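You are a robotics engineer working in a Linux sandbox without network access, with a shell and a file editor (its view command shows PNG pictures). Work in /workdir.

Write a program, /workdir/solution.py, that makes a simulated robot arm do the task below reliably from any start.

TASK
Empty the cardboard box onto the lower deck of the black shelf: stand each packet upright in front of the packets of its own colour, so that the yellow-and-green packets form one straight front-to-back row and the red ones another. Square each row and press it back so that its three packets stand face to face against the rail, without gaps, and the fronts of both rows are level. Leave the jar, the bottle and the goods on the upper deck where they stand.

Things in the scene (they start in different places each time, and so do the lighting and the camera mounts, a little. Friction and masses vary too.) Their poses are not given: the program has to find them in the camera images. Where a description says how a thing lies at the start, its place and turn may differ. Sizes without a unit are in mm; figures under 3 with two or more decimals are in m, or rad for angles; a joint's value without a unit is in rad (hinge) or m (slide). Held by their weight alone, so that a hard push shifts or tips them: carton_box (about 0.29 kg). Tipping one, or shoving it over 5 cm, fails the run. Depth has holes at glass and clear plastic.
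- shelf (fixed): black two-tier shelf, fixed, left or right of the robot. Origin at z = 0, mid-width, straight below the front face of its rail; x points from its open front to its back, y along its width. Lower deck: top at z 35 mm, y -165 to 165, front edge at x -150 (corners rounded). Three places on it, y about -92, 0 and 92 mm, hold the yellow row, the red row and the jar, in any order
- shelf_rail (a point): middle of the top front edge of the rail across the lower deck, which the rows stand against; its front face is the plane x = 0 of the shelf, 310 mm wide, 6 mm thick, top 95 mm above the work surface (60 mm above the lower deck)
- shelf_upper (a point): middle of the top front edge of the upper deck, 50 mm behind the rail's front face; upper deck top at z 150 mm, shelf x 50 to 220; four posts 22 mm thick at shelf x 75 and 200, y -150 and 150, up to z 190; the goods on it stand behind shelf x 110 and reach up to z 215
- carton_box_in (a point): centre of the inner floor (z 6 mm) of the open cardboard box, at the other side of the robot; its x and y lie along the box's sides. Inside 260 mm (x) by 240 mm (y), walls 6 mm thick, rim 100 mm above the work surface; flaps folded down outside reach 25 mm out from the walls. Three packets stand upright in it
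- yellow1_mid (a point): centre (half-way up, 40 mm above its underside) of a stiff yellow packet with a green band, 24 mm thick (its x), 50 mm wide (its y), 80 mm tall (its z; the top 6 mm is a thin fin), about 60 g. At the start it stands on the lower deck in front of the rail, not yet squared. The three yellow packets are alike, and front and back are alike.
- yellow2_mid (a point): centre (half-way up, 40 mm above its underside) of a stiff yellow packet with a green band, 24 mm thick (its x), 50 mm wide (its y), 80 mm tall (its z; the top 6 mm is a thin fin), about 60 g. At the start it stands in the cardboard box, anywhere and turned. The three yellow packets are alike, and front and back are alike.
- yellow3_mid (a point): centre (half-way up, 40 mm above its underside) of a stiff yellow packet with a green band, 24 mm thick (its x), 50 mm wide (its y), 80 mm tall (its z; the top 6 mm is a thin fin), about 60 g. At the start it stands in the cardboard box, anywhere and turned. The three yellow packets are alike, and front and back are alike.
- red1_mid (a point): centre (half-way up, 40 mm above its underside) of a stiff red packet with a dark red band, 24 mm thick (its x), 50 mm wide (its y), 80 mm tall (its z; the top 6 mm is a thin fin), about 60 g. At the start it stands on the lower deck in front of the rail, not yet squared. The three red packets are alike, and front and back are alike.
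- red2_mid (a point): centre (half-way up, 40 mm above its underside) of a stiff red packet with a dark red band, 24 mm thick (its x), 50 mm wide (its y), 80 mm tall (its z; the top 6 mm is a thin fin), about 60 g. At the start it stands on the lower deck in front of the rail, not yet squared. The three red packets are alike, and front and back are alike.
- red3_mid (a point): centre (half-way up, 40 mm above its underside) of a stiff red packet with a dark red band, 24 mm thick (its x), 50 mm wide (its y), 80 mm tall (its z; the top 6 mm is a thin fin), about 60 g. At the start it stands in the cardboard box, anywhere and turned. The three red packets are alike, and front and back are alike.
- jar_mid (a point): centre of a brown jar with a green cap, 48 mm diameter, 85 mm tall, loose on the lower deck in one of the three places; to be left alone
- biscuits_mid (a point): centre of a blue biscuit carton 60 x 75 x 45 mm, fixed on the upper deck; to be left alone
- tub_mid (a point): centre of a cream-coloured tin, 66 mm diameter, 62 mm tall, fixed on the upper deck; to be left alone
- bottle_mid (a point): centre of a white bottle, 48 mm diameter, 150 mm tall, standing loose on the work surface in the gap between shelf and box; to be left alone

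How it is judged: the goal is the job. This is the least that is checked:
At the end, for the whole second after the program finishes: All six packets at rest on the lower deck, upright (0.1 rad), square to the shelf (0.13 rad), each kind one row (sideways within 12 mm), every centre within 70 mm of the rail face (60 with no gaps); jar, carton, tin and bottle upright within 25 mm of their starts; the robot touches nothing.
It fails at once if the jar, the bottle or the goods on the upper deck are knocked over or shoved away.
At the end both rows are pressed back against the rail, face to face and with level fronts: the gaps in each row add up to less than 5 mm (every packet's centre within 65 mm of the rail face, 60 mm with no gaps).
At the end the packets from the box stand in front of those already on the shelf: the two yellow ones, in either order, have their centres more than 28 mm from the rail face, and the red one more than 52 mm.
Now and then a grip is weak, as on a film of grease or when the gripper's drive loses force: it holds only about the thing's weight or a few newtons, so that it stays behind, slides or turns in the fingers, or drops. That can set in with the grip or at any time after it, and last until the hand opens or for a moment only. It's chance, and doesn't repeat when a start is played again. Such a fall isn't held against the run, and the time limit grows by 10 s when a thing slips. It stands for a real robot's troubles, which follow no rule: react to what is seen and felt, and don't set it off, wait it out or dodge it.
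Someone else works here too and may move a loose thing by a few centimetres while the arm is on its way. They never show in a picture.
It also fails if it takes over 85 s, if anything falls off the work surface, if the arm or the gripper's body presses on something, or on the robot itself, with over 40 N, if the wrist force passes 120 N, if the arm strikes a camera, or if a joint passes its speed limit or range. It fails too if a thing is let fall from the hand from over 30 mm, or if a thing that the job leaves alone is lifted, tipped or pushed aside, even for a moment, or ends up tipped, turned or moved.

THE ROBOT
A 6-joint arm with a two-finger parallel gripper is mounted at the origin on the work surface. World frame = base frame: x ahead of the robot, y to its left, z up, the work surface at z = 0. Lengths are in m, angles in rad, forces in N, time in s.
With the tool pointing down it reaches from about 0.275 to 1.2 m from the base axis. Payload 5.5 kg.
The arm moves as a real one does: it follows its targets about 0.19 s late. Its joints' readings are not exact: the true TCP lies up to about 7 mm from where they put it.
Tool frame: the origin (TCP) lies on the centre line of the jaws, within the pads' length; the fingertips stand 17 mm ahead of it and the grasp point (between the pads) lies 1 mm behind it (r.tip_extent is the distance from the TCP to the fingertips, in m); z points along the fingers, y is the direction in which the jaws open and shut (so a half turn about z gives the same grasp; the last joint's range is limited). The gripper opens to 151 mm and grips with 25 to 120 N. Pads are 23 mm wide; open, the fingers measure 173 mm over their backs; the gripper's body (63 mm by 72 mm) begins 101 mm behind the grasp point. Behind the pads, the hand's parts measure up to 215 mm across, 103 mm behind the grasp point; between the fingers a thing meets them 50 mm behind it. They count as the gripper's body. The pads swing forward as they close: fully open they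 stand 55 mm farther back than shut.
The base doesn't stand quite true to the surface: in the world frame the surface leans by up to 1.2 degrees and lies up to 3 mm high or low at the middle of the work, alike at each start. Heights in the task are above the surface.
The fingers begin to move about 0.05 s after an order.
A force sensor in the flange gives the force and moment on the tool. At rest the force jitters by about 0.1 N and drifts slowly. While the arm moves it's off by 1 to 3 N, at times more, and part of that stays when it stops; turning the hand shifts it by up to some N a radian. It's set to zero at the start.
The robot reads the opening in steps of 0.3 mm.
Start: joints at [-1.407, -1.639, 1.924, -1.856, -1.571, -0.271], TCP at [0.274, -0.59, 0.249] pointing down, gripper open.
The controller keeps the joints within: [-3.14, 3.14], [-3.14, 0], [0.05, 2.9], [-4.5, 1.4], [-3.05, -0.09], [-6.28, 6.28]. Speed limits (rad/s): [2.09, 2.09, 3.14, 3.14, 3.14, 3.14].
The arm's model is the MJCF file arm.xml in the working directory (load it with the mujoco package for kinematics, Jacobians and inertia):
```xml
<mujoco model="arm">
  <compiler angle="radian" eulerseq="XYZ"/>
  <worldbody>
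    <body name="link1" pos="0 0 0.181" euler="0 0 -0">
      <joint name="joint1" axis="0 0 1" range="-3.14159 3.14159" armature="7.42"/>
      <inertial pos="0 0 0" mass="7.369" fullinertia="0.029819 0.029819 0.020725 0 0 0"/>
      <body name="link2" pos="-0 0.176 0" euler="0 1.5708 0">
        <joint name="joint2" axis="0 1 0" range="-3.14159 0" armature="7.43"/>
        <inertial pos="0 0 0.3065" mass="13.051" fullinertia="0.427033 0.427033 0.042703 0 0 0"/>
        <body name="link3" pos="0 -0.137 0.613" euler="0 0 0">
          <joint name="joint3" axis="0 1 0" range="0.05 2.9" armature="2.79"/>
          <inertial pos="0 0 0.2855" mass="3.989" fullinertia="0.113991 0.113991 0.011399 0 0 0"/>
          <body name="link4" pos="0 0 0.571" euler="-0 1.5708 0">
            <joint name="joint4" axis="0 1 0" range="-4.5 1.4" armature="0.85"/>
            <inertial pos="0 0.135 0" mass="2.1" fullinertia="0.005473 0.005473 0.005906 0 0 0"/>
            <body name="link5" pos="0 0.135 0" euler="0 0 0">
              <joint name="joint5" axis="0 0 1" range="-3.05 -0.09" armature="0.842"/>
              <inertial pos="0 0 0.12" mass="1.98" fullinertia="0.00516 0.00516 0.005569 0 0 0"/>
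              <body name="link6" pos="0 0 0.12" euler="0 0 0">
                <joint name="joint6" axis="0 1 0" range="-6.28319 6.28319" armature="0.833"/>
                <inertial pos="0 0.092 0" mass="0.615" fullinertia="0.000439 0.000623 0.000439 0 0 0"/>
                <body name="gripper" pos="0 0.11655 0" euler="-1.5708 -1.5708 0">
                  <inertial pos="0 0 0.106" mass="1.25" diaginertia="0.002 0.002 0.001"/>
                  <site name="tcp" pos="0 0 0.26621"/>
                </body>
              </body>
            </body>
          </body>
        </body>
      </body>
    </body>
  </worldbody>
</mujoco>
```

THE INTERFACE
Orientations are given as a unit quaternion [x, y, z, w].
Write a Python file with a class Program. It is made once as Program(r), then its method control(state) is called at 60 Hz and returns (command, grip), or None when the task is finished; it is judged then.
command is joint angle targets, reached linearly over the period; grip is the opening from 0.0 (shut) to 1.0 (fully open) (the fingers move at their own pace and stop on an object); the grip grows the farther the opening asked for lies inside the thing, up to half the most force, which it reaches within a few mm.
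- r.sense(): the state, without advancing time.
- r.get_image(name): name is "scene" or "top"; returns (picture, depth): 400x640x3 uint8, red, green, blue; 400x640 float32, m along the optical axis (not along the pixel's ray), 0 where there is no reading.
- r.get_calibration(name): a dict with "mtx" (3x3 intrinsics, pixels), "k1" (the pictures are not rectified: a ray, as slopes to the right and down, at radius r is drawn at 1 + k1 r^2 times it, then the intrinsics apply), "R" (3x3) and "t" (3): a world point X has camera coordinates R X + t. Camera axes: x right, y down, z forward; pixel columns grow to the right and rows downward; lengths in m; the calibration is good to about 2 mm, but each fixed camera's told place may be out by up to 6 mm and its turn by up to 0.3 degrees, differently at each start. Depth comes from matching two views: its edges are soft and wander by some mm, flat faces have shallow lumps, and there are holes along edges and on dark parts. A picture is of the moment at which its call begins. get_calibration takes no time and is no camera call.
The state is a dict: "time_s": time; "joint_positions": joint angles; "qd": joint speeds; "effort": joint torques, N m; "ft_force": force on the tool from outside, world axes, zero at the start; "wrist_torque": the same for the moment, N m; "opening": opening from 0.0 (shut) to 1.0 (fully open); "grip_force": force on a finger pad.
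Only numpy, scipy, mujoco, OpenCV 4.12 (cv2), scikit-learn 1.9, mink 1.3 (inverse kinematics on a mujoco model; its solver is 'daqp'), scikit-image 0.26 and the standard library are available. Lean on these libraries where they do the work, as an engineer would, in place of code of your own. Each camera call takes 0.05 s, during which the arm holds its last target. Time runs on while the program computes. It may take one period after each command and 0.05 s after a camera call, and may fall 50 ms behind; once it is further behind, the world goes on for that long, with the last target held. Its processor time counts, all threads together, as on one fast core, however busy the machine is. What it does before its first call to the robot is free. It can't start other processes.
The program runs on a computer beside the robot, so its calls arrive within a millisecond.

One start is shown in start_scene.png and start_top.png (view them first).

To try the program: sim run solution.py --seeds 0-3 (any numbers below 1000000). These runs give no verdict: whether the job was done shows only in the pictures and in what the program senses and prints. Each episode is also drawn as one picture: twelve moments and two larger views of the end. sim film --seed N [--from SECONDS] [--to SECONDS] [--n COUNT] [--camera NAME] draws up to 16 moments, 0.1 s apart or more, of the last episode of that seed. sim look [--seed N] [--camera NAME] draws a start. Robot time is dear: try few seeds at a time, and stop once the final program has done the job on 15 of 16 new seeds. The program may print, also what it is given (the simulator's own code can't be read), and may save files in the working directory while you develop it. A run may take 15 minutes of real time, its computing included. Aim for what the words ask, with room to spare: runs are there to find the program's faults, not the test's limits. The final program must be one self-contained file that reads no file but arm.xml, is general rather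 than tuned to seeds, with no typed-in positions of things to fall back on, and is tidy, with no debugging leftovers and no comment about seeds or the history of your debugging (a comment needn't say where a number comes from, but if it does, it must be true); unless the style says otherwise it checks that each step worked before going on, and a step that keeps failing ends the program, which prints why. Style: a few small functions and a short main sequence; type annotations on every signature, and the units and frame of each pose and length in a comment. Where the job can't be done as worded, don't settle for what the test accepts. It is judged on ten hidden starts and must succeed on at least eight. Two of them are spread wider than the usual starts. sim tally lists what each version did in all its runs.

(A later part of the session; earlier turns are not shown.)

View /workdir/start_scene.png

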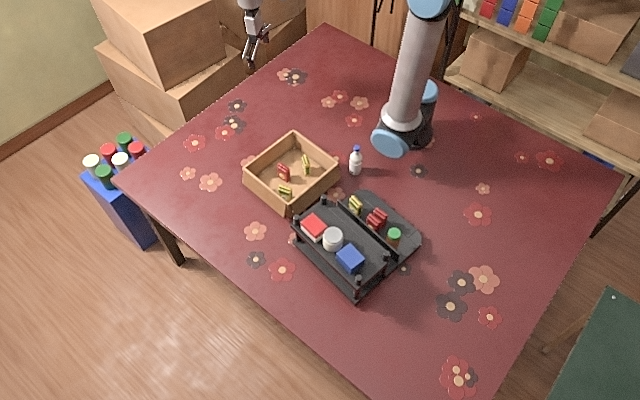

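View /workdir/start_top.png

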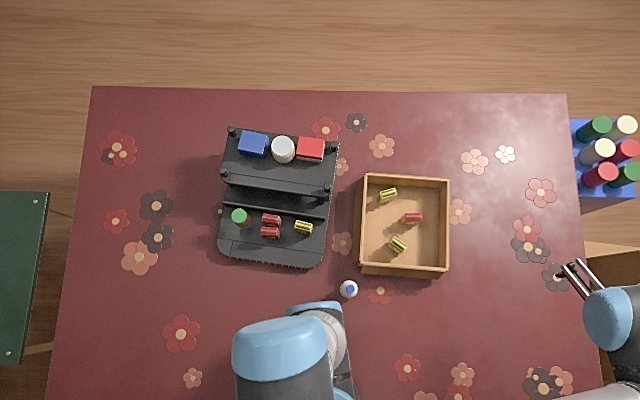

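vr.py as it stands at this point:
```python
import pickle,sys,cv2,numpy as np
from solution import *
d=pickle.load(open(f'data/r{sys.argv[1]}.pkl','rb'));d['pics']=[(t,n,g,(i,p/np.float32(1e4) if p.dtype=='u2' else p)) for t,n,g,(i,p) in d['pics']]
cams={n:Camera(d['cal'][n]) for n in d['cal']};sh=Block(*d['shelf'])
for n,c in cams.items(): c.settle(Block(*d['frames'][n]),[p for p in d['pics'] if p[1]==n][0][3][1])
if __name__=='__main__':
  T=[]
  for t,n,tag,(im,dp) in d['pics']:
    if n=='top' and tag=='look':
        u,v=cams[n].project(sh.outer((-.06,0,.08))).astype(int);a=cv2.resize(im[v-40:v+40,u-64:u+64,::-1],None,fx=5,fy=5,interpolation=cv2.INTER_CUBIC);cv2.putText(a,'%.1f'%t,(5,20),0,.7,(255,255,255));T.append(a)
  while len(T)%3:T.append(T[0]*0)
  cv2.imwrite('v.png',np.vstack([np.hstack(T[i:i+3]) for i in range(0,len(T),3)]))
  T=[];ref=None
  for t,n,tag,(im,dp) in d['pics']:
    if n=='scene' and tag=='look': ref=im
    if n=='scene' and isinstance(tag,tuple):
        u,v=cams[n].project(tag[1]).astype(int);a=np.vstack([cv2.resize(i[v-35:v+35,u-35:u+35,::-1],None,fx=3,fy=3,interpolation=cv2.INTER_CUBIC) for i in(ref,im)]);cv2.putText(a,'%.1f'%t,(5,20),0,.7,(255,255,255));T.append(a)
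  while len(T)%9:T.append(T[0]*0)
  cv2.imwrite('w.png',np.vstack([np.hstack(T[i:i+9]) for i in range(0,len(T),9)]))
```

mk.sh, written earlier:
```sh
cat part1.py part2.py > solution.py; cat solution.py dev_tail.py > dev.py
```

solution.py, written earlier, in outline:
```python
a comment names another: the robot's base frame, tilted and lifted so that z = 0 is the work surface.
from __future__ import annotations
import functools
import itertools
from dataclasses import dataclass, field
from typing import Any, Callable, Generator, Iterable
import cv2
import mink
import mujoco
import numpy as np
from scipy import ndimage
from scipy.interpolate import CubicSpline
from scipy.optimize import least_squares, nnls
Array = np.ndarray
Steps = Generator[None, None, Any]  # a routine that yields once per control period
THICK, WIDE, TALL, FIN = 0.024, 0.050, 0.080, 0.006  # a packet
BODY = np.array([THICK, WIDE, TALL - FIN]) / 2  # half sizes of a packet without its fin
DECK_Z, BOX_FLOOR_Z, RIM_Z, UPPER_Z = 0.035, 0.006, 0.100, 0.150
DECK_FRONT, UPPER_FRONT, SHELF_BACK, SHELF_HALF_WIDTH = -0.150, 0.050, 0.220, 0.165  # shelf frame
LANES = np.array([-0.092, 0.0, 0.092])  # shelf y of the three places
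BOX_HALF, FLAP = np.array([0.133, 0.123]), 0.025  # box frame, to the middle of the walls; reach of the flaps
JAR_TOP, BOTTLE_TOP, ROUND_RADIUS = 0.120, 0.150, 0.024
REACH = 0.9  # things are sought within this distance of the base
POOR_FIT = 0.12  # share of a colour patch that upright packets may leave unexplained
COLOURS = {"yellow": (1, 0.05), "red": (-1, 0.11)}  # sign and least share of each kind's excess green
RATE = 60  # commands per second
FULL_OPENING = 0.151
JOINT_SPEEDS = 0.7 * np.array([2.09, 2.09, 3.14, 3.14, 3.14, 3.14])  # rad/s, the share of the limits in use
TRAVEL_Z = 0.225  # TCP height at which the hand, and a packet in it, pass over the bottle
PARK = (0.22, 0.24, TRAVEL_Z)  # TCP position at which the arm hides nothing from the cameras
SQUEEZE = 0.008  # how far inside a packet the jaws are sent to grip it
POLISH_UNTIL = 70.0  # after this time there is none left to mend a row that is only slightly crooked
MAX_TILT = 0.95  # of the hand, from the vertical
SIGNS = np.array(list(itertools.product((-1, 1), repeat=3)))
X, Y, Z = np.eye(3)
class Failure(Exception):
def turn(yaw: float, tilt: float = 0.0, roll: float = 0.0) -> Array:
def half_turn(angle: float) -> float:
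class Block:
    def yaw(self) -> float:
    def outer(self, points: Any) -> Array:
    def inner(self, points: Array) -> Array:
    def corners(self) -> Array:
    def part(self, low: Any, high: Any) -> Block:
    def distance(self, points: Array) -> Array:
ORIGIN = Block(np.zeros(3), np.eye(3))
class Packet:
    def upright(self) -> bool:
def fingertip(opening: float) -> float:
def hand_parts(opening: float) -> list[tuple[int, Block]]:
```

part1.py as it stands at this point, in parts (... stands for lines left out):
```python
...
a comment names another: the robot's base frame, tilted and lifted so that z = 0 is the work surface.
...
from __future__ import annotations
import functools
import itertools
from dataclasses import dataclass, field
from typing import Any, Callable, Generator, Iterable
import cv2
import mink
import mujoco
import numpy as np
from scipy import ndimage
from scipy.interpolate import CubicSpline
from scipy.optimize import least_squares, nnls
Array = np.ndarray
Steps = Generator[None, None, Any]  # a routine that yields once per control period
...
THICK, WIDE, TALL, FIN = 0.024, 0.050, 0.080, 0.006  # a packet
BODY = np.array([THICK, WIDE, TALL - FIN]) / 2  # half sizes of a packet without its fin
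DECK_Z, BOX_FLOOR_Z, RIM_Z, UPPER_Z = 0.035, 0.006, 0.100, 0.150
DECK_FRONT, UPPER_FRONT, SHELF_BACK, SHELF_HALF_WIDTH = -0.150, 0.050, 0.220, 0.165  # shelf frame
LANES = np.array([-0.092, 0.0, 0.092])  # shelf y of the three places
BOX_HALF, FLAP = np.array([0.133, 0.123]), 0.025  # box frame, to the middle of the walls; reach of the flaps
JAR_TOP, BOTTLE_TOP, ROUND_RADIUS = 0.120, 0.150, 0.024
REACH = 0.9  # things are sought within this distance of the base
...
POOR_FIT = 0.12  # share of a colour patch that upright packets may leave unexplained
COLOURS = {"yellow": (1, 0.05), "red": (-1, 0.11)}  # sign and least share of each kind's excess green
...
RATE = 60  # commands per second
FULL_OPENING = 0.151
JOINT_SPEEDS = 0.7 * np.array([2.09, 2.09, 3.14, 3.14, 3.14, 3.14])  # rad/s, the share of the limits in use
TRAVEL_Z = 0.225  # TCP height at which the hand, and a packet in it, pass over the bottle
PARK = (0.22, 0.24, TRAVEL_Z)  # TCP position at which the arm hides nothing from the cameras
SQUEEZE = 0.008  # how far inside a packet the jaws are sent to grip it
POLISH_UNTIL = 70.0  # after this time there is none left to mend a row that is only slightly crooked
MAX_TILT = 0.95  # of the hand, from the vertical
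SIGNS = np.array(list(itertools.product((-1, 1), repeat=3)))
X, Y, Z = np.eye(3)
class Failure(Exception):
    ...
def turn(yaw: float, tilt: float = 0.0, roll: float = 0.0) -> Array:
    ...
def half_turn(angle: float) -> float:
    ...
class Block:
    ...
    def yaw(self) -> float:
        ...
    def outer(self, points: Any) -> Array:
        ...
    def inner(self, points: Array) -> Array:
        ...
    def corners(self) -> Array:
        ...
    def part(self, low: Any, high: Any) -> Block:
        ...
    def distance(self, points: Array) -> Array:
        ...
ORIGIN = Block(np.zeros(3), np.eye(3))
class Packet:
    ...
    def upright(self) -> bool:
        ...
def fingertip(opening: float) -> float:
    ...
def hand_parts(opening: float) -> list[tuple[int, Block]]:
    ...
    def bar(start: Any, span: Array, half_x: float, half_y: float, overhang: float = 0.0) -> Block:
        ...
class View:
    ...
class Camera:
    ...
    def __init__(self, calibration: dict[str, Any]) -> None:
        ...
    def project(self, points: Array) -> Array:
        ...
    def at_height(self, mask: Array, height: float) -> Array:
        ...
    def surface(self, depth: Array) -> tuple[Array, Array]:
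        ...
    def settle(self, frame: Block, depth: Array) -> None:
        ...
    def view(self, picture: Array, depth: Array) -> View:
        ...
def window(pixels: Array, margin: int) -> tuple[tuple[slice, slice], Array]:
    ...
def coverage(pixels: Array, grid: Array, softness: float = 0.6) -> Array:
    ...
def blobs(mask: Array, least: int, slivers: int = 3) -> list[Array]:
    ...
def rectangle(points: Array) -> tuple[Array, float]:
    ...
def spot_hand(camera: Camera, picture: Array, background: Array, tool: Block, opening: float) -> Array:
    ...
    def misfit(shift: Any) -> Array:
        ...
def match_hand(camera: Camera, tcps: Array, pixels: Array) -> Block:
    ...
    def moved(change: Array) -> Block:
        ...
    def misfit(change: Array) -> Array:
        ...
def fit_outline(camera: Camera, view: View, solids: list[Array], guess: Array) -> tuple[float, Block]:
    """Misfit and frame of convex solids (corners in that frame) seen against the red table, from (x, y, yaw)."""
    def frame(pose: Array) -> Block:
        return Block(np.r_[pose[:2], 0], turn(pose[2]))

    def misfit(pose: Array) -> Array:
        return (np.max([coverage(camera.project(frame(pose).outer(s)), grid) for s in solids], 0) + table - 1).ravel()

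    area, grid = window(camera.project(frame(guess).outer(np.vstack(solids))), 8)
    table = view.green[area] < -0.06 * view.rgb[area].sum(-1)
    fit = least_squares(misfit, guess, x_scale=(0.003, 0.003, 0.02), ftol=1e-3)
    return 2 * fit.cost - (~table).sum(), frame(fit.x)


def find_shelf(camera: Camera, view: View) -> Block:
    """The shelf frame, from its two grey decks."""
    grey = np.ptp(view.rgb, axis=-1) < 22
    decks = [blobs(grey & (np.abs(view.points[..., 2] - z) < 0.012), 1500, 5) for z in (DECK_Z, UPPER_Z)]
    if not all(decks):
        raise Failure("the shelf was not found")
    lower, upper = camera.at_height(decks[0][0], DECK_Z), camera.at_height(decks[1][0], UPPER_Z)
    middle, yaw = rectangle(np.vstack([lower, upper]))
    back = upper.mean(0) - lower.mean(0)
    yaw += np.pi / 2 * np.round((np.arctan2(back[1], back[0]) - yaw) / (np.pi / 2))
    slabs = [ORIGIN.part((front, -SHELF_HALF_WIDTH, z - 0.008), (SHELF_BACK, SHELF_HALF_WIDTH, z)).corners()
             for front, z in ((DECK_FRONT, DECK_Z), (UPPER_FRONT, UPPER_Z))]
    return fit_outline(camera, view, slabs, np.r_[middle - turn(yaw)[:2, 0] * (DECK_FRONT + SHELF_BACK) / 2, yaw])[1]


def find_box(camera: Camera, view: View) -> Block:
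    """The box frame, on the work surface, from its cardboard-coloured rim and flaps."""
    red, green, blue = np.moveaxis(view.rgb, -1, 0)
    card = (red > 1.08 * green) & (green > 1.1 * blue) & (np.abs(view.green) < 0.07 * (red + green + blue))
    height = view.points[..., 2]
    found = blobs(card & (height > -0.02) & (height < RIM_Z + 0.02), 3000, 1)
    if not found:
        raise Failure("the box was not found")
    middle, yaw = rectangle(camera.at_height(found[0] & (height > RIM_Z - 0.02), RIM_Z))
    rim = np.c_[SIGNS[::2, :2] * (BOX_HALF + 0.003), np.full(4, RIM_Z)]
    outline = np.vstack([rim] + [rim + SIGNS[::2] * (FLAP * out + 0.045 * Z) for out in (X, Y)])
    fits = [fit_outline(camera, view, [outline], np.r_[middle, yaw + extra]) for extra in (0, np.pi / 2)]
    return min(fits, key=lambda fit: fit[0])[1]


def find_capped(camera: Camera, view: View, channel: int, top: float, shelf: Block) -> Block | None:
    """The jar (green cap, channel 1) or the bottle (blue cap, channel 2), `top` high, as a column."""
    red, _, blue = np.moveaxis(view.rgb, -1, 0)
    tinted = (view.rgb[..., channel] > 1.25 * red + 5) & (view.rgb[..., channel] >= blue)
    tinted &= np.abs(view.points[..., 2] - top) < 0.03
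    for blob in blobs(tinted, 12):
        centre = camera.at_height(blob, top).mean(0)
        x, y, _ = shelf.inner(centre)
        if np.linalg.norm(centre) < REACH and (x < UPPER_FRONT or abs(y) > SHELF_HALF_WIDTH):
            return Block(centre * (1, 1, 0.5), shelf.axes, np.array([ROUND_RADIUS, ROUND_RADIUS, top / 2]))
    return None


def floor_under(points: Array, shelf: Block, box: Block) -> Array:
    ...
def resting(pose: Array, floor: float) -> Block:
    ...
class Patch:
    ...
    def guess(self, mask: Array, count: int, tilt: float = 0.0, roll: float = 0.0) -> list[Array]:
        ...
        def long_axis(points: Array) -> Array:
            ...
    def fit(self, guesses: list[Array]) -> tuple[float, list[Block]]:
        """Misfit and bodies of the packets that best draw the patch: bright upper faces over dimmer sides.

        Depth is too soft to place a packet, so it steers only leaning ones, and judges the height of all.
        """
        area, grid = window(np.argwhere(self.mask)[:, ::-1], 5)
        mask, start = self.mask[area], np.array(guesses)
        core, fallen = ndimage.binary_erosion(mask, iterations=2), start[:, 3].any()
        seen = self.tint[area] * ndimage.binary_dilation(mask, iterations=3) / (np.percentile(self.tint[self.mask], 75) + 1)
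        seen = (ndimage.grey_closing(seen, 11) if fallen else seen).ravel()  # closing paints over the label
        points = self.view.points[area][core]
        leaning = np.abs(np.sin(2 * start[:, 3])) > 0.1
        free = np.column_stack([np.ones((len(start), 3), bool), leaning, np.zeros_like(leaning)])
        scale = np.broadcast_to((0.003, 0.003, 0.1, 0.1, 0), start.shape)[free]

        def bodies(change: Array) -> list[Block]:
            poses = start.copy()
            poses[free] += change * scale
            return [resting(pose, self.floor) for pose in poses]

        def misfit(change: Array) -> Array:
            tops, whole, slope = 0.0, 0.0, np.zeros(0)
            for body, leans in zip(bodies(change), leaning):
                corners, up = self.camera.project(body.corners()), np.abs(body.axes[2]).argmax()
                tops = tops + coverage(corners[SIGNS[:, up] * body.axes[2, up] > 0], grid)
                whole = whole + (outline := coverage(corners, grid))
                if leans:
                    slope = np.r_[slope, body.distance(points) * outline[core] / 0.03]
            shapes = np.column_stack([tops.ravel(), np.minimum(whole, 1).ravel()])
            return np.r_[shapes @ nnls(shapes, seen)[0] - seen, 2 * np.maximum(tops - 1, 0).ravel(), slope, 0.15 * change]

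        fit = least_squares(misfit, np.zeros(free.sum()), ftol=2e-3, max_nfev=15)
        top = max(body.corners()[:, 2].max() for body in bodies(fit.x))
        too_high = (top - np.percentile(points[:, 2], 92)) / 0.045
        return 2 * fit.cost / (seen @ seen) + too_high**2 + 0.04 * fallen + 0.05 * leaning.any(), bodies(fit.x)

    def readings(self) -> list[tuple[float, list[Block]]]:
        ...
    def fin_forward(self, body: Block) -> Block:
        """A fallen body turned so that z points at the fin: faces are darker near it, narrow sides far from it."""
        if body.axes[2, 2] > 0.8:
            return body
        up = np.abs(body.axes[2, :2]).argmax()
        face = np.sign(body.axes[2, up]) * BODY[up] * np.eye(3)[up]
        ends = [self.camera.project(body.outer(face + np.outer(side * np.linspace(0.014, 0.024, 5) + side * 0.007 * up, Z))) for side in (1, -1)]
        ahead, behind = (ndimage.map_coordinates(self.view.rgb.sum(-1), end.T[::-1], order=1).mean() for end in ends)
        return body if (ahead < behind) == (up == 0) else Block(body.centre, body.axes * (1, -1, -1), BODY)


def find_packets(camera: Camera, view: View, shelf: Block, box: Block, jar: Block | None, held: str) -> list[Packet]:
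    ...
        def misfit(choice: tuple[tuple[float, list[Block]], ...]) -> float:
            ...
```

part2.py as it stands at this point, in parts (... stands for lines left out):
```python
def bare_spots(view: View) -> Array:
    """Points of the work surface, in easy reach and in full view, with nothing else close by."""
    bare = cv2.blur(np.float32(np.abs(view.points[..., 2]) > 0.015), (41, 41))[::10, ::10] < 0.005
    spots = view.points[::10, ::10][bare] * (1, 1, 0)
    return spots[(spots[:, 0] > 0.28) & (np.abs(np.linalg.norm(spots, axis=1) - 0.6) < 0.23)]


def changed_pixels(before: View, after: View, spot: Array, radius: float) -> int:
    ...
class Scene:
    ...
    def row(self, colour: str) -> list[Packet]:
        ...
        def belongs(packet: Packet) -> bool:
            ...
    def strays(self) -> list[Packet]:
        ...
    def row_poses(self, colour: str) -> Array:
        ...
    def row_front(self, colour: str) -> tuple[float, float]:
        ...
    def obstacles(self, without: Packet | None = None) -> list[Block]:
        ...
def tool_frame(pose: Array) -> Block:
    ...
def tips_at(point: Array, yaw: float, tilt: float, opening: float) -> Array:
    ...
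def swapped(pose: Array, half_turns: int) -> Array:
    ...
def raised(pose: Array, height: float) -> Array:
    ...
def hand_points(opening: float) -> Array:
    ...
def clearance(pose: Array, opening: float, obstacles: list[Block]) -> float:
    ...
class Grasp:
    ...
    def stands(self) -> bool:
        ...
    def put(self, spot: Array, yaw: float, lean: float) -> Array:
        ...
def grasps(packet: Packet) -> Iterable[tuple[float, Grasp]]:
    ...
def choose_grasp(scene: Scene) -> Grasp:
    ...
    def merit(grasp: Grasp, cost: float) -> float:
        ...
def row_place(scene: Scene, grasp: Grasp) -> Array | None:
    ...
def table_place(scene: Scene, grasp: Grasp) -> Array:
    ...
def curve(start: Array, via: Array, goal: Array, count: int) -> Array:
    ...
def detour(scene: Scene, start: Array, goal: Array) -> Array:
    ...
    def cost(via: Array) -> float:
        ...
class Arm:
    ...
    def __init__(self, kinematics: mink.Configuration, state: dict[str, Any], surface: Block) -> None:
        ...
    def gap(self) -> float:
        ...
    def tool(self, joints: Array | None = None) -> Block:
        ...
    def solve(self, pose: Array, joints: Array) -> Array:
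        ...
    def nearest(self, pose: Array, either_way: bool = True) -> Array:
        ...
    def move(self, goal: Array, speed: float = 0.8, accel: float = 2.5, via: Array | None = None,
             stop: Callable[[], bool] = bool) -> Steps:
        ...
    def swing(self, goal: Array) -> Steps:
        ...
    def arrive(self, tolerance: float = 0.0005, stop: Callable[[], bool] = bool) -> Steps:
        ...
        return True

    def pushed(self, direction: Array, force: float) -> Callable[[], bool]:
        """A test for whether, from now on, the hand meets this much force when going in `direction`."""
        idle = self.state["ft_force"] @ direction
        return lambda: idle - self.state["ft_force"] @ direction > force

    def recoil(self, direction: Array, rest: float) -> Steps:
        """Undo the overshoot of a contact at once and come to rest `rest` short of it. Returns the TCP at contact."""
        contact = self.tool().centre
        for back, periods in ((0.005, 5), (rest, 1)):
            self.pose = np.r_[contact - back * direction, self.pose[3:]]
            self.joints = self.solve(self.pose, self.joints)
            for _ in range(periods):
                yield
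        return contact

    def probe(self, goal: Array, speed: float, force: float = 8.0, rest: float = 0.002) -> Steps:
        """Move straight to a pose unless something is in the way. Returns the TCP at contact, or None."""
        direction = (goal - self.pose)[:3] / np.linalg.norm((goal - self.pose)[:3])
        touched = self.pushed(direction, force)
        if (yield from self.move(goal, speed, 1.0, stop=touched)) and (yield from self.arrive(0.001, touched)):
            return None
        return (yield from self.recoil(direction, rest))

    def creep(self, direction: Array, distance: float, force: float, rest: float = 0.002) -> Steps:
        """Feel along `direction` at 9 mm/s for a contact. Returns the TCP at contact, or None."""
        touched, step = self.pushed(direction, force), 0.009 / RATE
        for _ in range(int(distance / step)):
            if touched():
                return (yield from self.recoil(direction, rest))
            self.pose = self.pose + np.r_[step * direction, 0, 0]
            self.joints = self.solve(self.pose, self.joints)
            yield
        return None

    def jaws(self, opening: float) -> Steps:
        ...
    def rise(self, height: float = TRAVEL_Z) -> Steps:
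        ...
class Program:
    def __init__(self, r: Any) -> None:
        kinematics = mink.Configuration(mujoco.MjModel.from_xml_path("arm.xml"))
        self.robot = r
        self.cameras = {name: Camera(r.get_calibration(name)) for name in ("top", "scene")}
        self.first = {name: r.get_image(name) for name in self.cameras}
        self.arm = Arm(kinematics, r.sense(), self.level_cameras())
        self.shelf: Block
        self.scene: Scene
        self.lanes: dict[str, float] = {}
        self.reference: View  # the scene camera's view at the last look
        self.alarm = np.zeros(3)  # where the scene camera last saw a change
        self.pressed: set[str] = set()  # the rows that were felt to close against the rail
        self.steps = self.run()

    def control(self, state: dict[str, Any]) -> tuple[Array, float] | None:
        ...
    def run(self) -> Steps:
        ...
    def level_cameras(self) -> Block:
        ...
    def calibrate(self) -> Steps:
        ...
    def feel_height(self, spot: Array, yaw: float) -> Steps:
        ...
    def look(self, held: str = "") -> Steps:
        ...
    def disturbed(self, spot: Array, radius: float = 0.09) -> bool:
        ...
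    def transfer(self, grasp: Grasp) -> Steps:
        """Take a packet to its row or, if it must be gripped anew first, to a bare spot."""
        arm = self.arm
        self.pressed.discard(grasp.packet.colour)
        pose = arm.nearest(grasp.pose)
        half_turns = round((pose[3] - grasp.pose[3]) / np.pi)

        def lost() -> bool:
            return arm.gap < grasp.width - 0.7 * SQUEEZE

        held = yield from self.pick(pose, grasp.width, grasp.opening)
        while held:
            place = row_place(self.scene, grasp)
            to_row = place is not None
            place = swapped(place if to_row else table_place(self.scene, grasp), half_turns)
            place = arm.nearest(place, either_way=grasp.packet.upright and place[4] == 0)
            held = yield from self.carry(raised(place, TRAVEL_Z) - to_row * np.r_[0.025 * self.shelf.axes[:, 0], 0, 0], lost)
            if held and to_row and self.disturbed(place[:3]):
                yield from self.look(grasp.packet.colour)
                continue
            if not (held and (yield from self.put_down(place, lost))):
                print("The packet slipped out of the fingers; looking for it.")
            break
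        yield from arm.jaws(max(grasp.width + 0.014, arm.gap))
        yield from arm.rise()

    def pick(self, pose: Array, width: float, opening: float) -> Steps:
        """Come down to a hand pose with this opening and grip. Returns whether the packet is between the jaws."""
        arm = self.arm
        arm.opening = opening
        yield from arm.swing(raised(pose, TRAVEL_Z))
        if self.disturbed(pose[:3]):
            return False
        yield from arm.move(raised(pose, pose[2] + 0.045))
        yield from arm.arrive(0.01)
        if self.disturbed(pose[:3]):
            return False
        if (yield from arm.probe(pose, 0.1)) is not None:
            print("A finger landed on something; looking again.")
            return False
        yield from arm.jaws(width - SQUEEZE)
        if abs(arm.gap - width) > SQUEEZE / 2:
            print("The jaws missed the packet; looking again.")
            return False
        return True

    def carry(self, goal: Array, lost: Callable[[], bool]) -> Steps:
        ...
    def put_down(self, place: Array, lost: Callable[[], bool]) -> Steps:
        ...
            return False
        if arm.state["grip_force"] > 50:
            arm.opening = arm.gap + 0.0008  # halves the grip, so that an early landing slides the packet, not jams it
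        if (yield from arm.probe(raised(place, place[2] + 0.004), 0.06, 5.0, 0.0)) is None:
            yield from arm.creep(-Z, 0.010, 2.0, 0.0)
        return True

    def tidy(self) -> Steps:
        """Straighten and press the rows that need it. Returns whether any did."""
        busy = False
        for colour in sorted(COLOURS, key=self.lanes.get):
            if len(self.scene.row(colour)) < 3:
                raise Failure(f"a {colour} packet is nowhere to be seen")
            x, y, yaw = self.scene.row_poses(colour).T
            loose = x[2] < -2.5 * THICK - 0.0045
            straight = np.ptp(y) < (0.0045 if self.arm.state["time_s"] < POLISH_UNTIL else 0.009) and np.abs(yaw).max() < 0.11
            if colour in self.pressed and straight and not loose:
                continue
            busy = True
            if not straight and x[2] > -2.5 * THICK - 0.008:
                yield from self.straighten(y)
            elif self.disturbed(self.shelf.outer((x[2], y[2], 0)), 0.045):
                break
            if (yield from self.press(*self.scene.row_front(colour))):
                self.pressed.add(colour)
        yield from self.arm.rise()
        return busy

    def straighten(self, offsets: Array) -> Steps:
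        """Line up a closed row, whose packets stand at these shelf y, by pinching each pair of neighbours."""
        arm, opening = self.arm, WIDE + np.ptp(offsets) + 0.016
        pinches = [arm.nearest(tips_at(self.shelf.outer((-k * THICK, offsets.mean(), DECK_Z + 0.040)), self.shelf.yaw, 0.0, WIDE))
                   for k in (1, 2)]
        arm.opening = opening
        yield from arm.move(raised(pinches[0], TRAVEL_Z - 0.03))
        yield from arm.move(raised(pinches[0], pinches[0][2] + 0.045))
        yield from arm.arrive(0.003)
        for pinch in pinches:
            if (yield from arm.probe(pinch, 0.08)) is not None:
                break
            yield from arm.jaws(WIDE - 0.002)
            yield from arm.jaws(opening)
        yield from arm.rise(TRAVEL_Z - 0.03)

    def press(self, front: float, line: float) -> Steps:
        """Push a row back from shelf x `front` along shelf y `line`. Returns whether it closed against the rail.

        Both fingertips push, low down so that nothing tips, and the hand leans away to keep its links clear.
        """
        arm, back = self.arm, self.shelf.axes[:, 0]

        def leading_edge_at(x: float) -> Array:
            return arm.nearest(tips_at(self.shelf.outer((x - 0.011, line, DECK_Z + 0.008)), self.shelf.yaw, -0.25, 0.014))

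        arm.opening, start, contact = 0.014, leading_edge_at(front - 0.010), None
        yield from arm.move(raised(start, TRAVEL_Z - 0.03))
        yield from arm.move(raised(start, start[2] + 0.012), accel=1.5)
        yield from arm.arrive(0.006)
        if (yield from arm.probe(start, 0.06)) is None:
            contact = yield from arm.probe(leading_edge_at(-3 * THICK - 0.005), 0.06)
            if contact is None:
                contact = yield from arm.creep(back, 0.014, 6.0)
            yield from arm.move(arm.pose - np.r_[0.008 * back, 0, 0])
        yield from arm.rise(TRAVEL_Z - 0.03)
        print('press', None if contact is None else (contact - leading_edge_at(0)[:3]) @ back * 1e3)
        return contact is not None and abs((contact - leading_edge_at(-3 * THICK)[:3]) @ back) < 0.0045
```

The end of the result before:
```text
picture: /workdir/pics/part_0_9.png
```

```bash
cd /workdir; export OMP_NUM_THREADS=1; python tf.py r230:2,5 rf072:-1 rf441:-1 >/dev/null; python -c "
import cv2
a=cv2.imread('pics/part_0_9.png');print(a.shape)"; cp v.png x.png; python vr.py 230
```

View /workdir/x.png

View /workdir/pics/part_0_9.png

```text
(675, 1200, 3)
```

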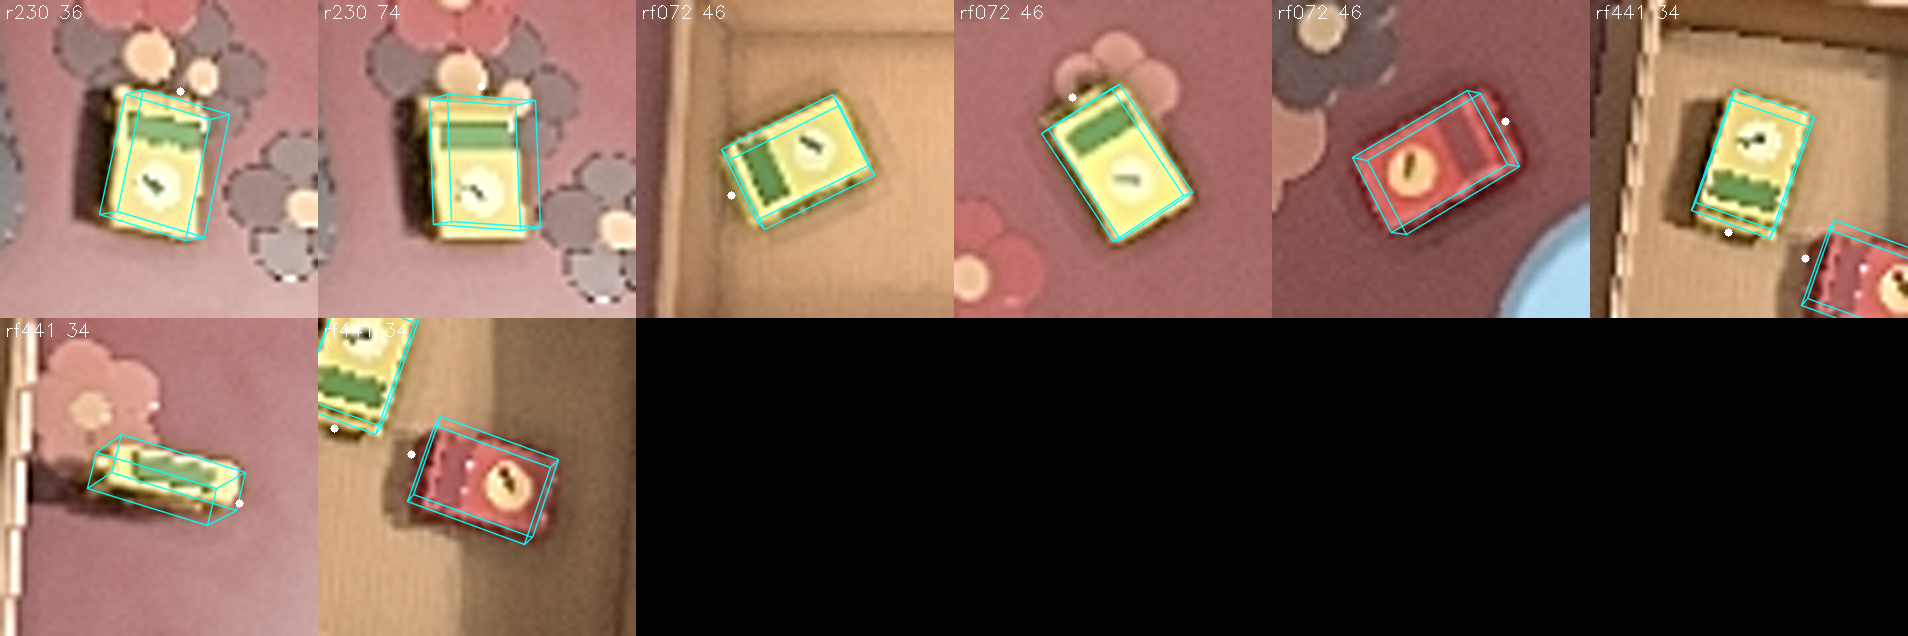

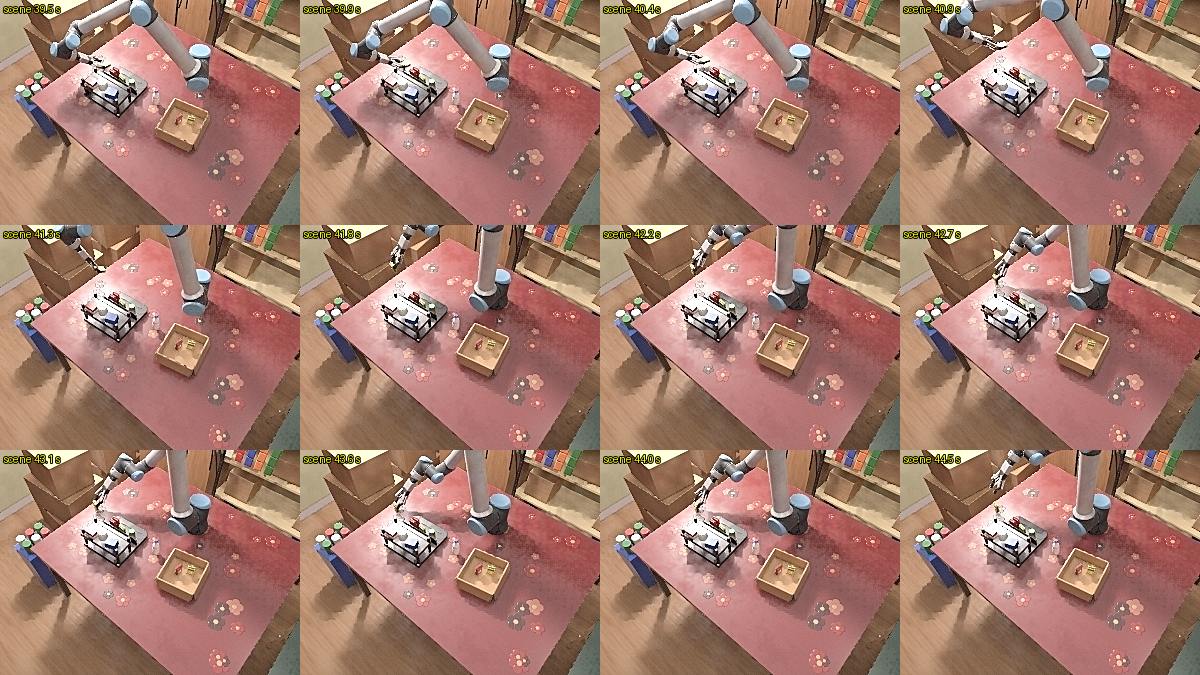

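```bash
cd /workdir; python - <<'E'
s=open('part1.py').read()
s=s.replace("seen = (ndimage.grey_closing(seen, 11) if fallen else seen).ravel()  # closing paints over the label","if fallen:\n            seen = np.minimum(ndimage.grey_closing(seen, 11) / 0.65, 1)  # paints over the band and the label\n        seen = seen.ravel()")
s=s.replace("table = view.green[area] < -0.06 * view.rgb[area].sum(-1)","table = view.green[area] < -np.minimum(0.06 * view.rgb[area].sum(-1), 28)")
s=s.replace("grey = np.ptp(view.rgb, axis=-1) < 22","grey = np.ptp(view.rgb, axis=-1) < 12 + 0.05 * view.rgb.sum(-1)")
s=s.replace('''        return body if (ahead < behind) == (up == 0) else Block(body.centre, body.axes * (1, -1, -1), BODY)''','''        axes = body.axes if (ahead < behind) == (up == 0) else body.axes * (1, -1, -1)
        return Block(body.centre - axes[:, 2] * FIN / 3, axes, BODY)  # the patch included most of the fin''')
open('part1.py','w').write(s)
s=open('part2.py').read()
s=s.replace('''    bare = cv2.blur(np.float32(np.abs(view.points[..., 2]) > 0.015), (41, 41))[::10, ::10] < 0.005
    spots = view.points[::10, ::10][bare] * (1, 1, 0)''','''    height = view.points[..., 2]
    bare = (cv2.blur(np.float32(height > 0.015), (41, 41)) < 0.005) & (cv2.blur(np.float32(height < -0.03), (75, 75)) < 0.005)
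    spots = view.points[::10, ::10][bare[::10, ::10]] * (1, 1, 0)''').replace("with nothing else close by.","clear of other things and of its edge.")
s=s.replace("self.pressed.discard(grasp.packet.colour)","self.pressed.pop(grasp.packet.colour, None)").replace("self.pressed: set[str] = set()  # the rows that were felt to close against the rail","self.pressed: dict[str, float] = {}  # shelf x at which the front of each row was felt to stop")
a=s.index("    def tidy");b=s.index("    def straighten")
s=s[:a]+'''    def tidy(self) -> Steps:
        """Straighten and press the rows that need it. Returns whether any did."""
        busy = False
        for colour in sorted(COLOURS, key=self.lanes.get):
            if len(self.scene.row(colour)) < 3:
                raise Failure(f"a {colour} packet is nowhere to be seen")
            x, y, yaw = self.scene.row_poses(colour).T
            slack = 1 if self.arm.state["time_s"] < POLISH_UNTIL else 2
            straight = np.ptp(y) < 0.0045 * slack and np.abs(yaw).max() < 0.11 * slack
            closed = np.ptp(x) < 2 * THICK + 0.005 * slack
            if straight and closed and x[2] - THICK / 2 > self.pressed.get(colour, np.inf) - 0.005 * slack:
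                continue
            busy = True
            if self.disturbed(self.shelf.outer((x[2], y[2], 0)), 0.045):
                break
            if colour in self.pressed and closed and not straight:
                yield from self.straighten(x, y)
            self.pressed[colour] = yield from self.press(*self.scene.row_front(colour))
        yield from self.arm.rise()
        return busy

'''+s[b:]
s=s.replace('''    def straighten(self, offsets: Array) -> Steps:
        """Line up a closed row, whose packets stand at these shelf y, by pinching each pair of neighbours."""
        arm, opening = self.arm, WIDE + np.ptp(offsets) + 0.016
        pinches = [arm.nearest(tips_at(self.shelf.outer((-k * THICK, offsets.mean(), DECK_Z + 0.040)), self.shelf.yaw, 0.0, WIDE))
                   for k in (1, 2)]''','''    def straighten(self, x: Array, y: Array) -> Steps:
        """Line up a closed row, whose packets stand at these shelf x and y, by pinching each pair of neighbours."""
        arm, opening = self.arm, WIDE + np.ptp(y) + 0.016
        joins = self.shelf.outer([(join, (y.min() + y.max()) / 2, DECK_Z + 0.042) for join in (x[:2].mean(), x[1:].mean())])
        pinches = [arm.nearest(tips_at(join, self.shelf.yaw, 0.0, WIDE)) for join in joins]''').replace("arm.probe(pinch, 0.08)","arm.probe(pinch, 0.07)").replace("arm.probe(pose, 0.1)","arm.probe(pose, 0.07)")
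s=s.replace("Returns whether it closed against the rail.","Returns the x at which it stopped.")
s=s.replace('''        print('press', None if contact is None else (contact - leading_edge_at(0)[:3]) @ back * 1e3)
        return contact is not None and abs((contact - leading_edge_at(-3 * THICK)[:3]) @ back) < 0.0045
''','''        stop = np.inf if contact is None else (contact - leading_edge_at(0.0)[:3]) @ back
        print('press', stop * 1e3)
        if abs(stop + 3 * THICK) < 0.008:
            return stop
        print("The row was not felt to close against the rail.")
        return np.inf
''').replace("Returns the x at which it stopped.","Returns the x at which its front stopped.").replace("creep(back, 0.014","creep(back, 0.015").replace("keep its links clear.\n","keep its links clear.\n        The result is infinite if the row did not stop where a closed one should.\n")
s=s.replace("    def recoil(self, direction: Array, rest: float)","    def recoil(self, direction: Array, jerk: float, rest: float)").replace("((0.005, 5), (rest, 1))","((jerk, 5), (rest, 1))").replace('''"""Undo the overshoot of a contact at once and come to rest `rest` short of it. Returns the TCP at contact."""''','''"""Cut a contact short by ordering the hand `jerk` back, then rest it `rest` back. Returns the TCP at contact."""''')
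s=s.replace("            return None\n        return (yield from self.recoil(direction, rest))","            return None\n        return (yield from self.recoil(direction, 0.010, rest))").replace("self.recoil(direction, rest)","self.recoil(direction, 0.005, rest)")
open('part2.py','w').write(s)
E
sh mk.sh; export OMP_NUM_THREADS=1; python tf.py r230:2,5 rf072:-1 rf441:-1 rf289:-1 rf467:-1 | grep -v '^ '; python - <<'E'
import pickle,glob
from solution import *
np.set_printoptions(precision=1,suppress=True)
for f in sorted(glob.glob('data/r[0-9]*.pkl')):
    try:d=pickle.load(open(f,'rb'))
    except Exception: continue
    d['pics']=[(t,n,g,(i,p/np.float32(1e4) if p.dtype=='u2' else p)) for t,n,g,(i,p) in d['pics']]
    cam=Camera(d['cal']['top']);cam.settle(Block(*d['frames']['top']),d['pics'][0][3][1]);sh=Block(*d['shelf'])
    o=[]
    for p in (d['pics'][0],[p for p in d['pics'] if p[1]=='top' and p[2]=='look'][0]):
        v=cam.view(*p[3]);bx=find_box(cam,v);j=find_capped(cam,v,1,JAR_TOP,sh)
        o.append(np.array([q.body.centre for q in find_packets(cam,v,sh,bx,j,'')]+[bx.centre,j.centre,find_capped(cam,v,2,BOTTLE_TOP,sh).centre]))
    s2=find_shelf(cam,v)
    print(f,round(p[0]),np.linalg.norm(o[0][:,None]-o[1],axis=2).min(1)*1e3,sh.inner(s2.centre)*1e3,round(np.degrees(s2.yaw-sh.yaw),2))
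E
```

View /workdir/v.png

```text
r230 35.6 0.27s y(-101.4 -253.1 -24|90 0) y(-23.2 5.6 -10|0 35) y(-43.5 583.7 21|0 6) r(-59.6 -87.0 1|0 35) r(-26.8 -91.3 -5|0 35) r(0.1 515.5 80|0 6)
r230 73.5 0.27s y(-90.9 -261.3 -10|90 0) y(-23.2 5.6 -10|0 35) y(-43.5 583.7 22|0 6) r(-59.6 -87.1 1|0 35) r(-26.9 -91.3 -5|0 35) r(-0.0 515.5 80|0 6)
rf072 46.4 0.33s y(81.9 441.6 -72|90 6) y(-262.9 -46.3 23|90 0) y(-33.4 -92.2 -2|0 35) r(-59.9 0.0 3|0 35) r(-22.4 -3.4 -4|0 35) r(-165.9 660.6 -69|90 0)
rf441 34.5 0.28s y(85.4 -481.4 -18|90 6) y(-25.4 -1.2 -3|0 35) y(37.5 -762.3 -68|90 0) r(10.4 -556.9 71|90 6) r(-59.1 -92.3 3|0 35) r(-26.0 -91.8 7|0 35)
rf289 37.3 0.28s y(-61.7 936.1 -13|90 0) y(-30.9 -89.7 -1|0 35) y(78.1 665.7 37|0 6) r(-60.7 95.5 2|0 35) r(-28.9 95.5 -3|0 35) r(-119.3 329.4 -44|90 0)
rf467 33.8 0.38s y(35.5 -466.6 63|113 7) y(-25.4 -436.7 29|67 5) y(-25.8 89.8 -1|0 35) r(-54.3 2.9 5|0 35) r(-23.2 5.0 6|0 35) r(92.7 -734.5 36|90 0)
data/r072.pkl 10 [0.1 0.5 0.5 0.1 0.2 0.3 0.8 1.5 0.7] [ 0.1 -0.1  0. ] -0.01
data/r211.pkl 9 [0.1 0.1 0.3 0.2 0.1 0.  0.1 0.2 0.7] [-0.  0.  0.] -0.06
data/r230.pkl 9 [1.1 0.8 1.9 0.5 0.2 1.5 4.6 1.1 0.4] [0.2 0.2 0. ] 0.09
data/r289.pkl 11 [0.1 0.1 0.1 0.1 0.1 0.1 4.1 1.5 0.5] [-0.1  0.1  0. ] -0.07
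data/r387.pkl 9 [0.1 0.1 0.1 0.2 0.  0.1 0.2 1.4 2.1] [ 0.3 -0.1  0. ] 0.01
data/r467.pkl 8 [0.  0.1 0.1 0.1 0.1 0.  0.2 0.6 0.8] [-0.1  0.1  0. ] -0.07
data/r473.pkl 29 [ 0.5 49.3 96.   1.   1.   0.6  0.3  1.1  0.7] [0.3 0.3 0. ] -0.1
data/r568.pkl 9 [0.3 0.1 0.4 0.2 0.2 0.2 1.4 0.  0.4] [0.1 0.1 0. ] 0.06
data/r647.pkl 30 [ 1.  74.  46.8  0.3  0.5  0.5  0.2  1.3  0.9] [0.4 0.6 0. ] 0.04
data/r717.pkl 10 [0.1 0.4 0.2 0.5 1.  0.3 0.3 2.  0.2] [0.3 0.1 0. ] -0.19
data/r973.pkl 9 [0.1 0.  0.  0.2 0.1 0.1 5.4 0.7 2.2] [-0.1  0.1  0. ] 0.12
```

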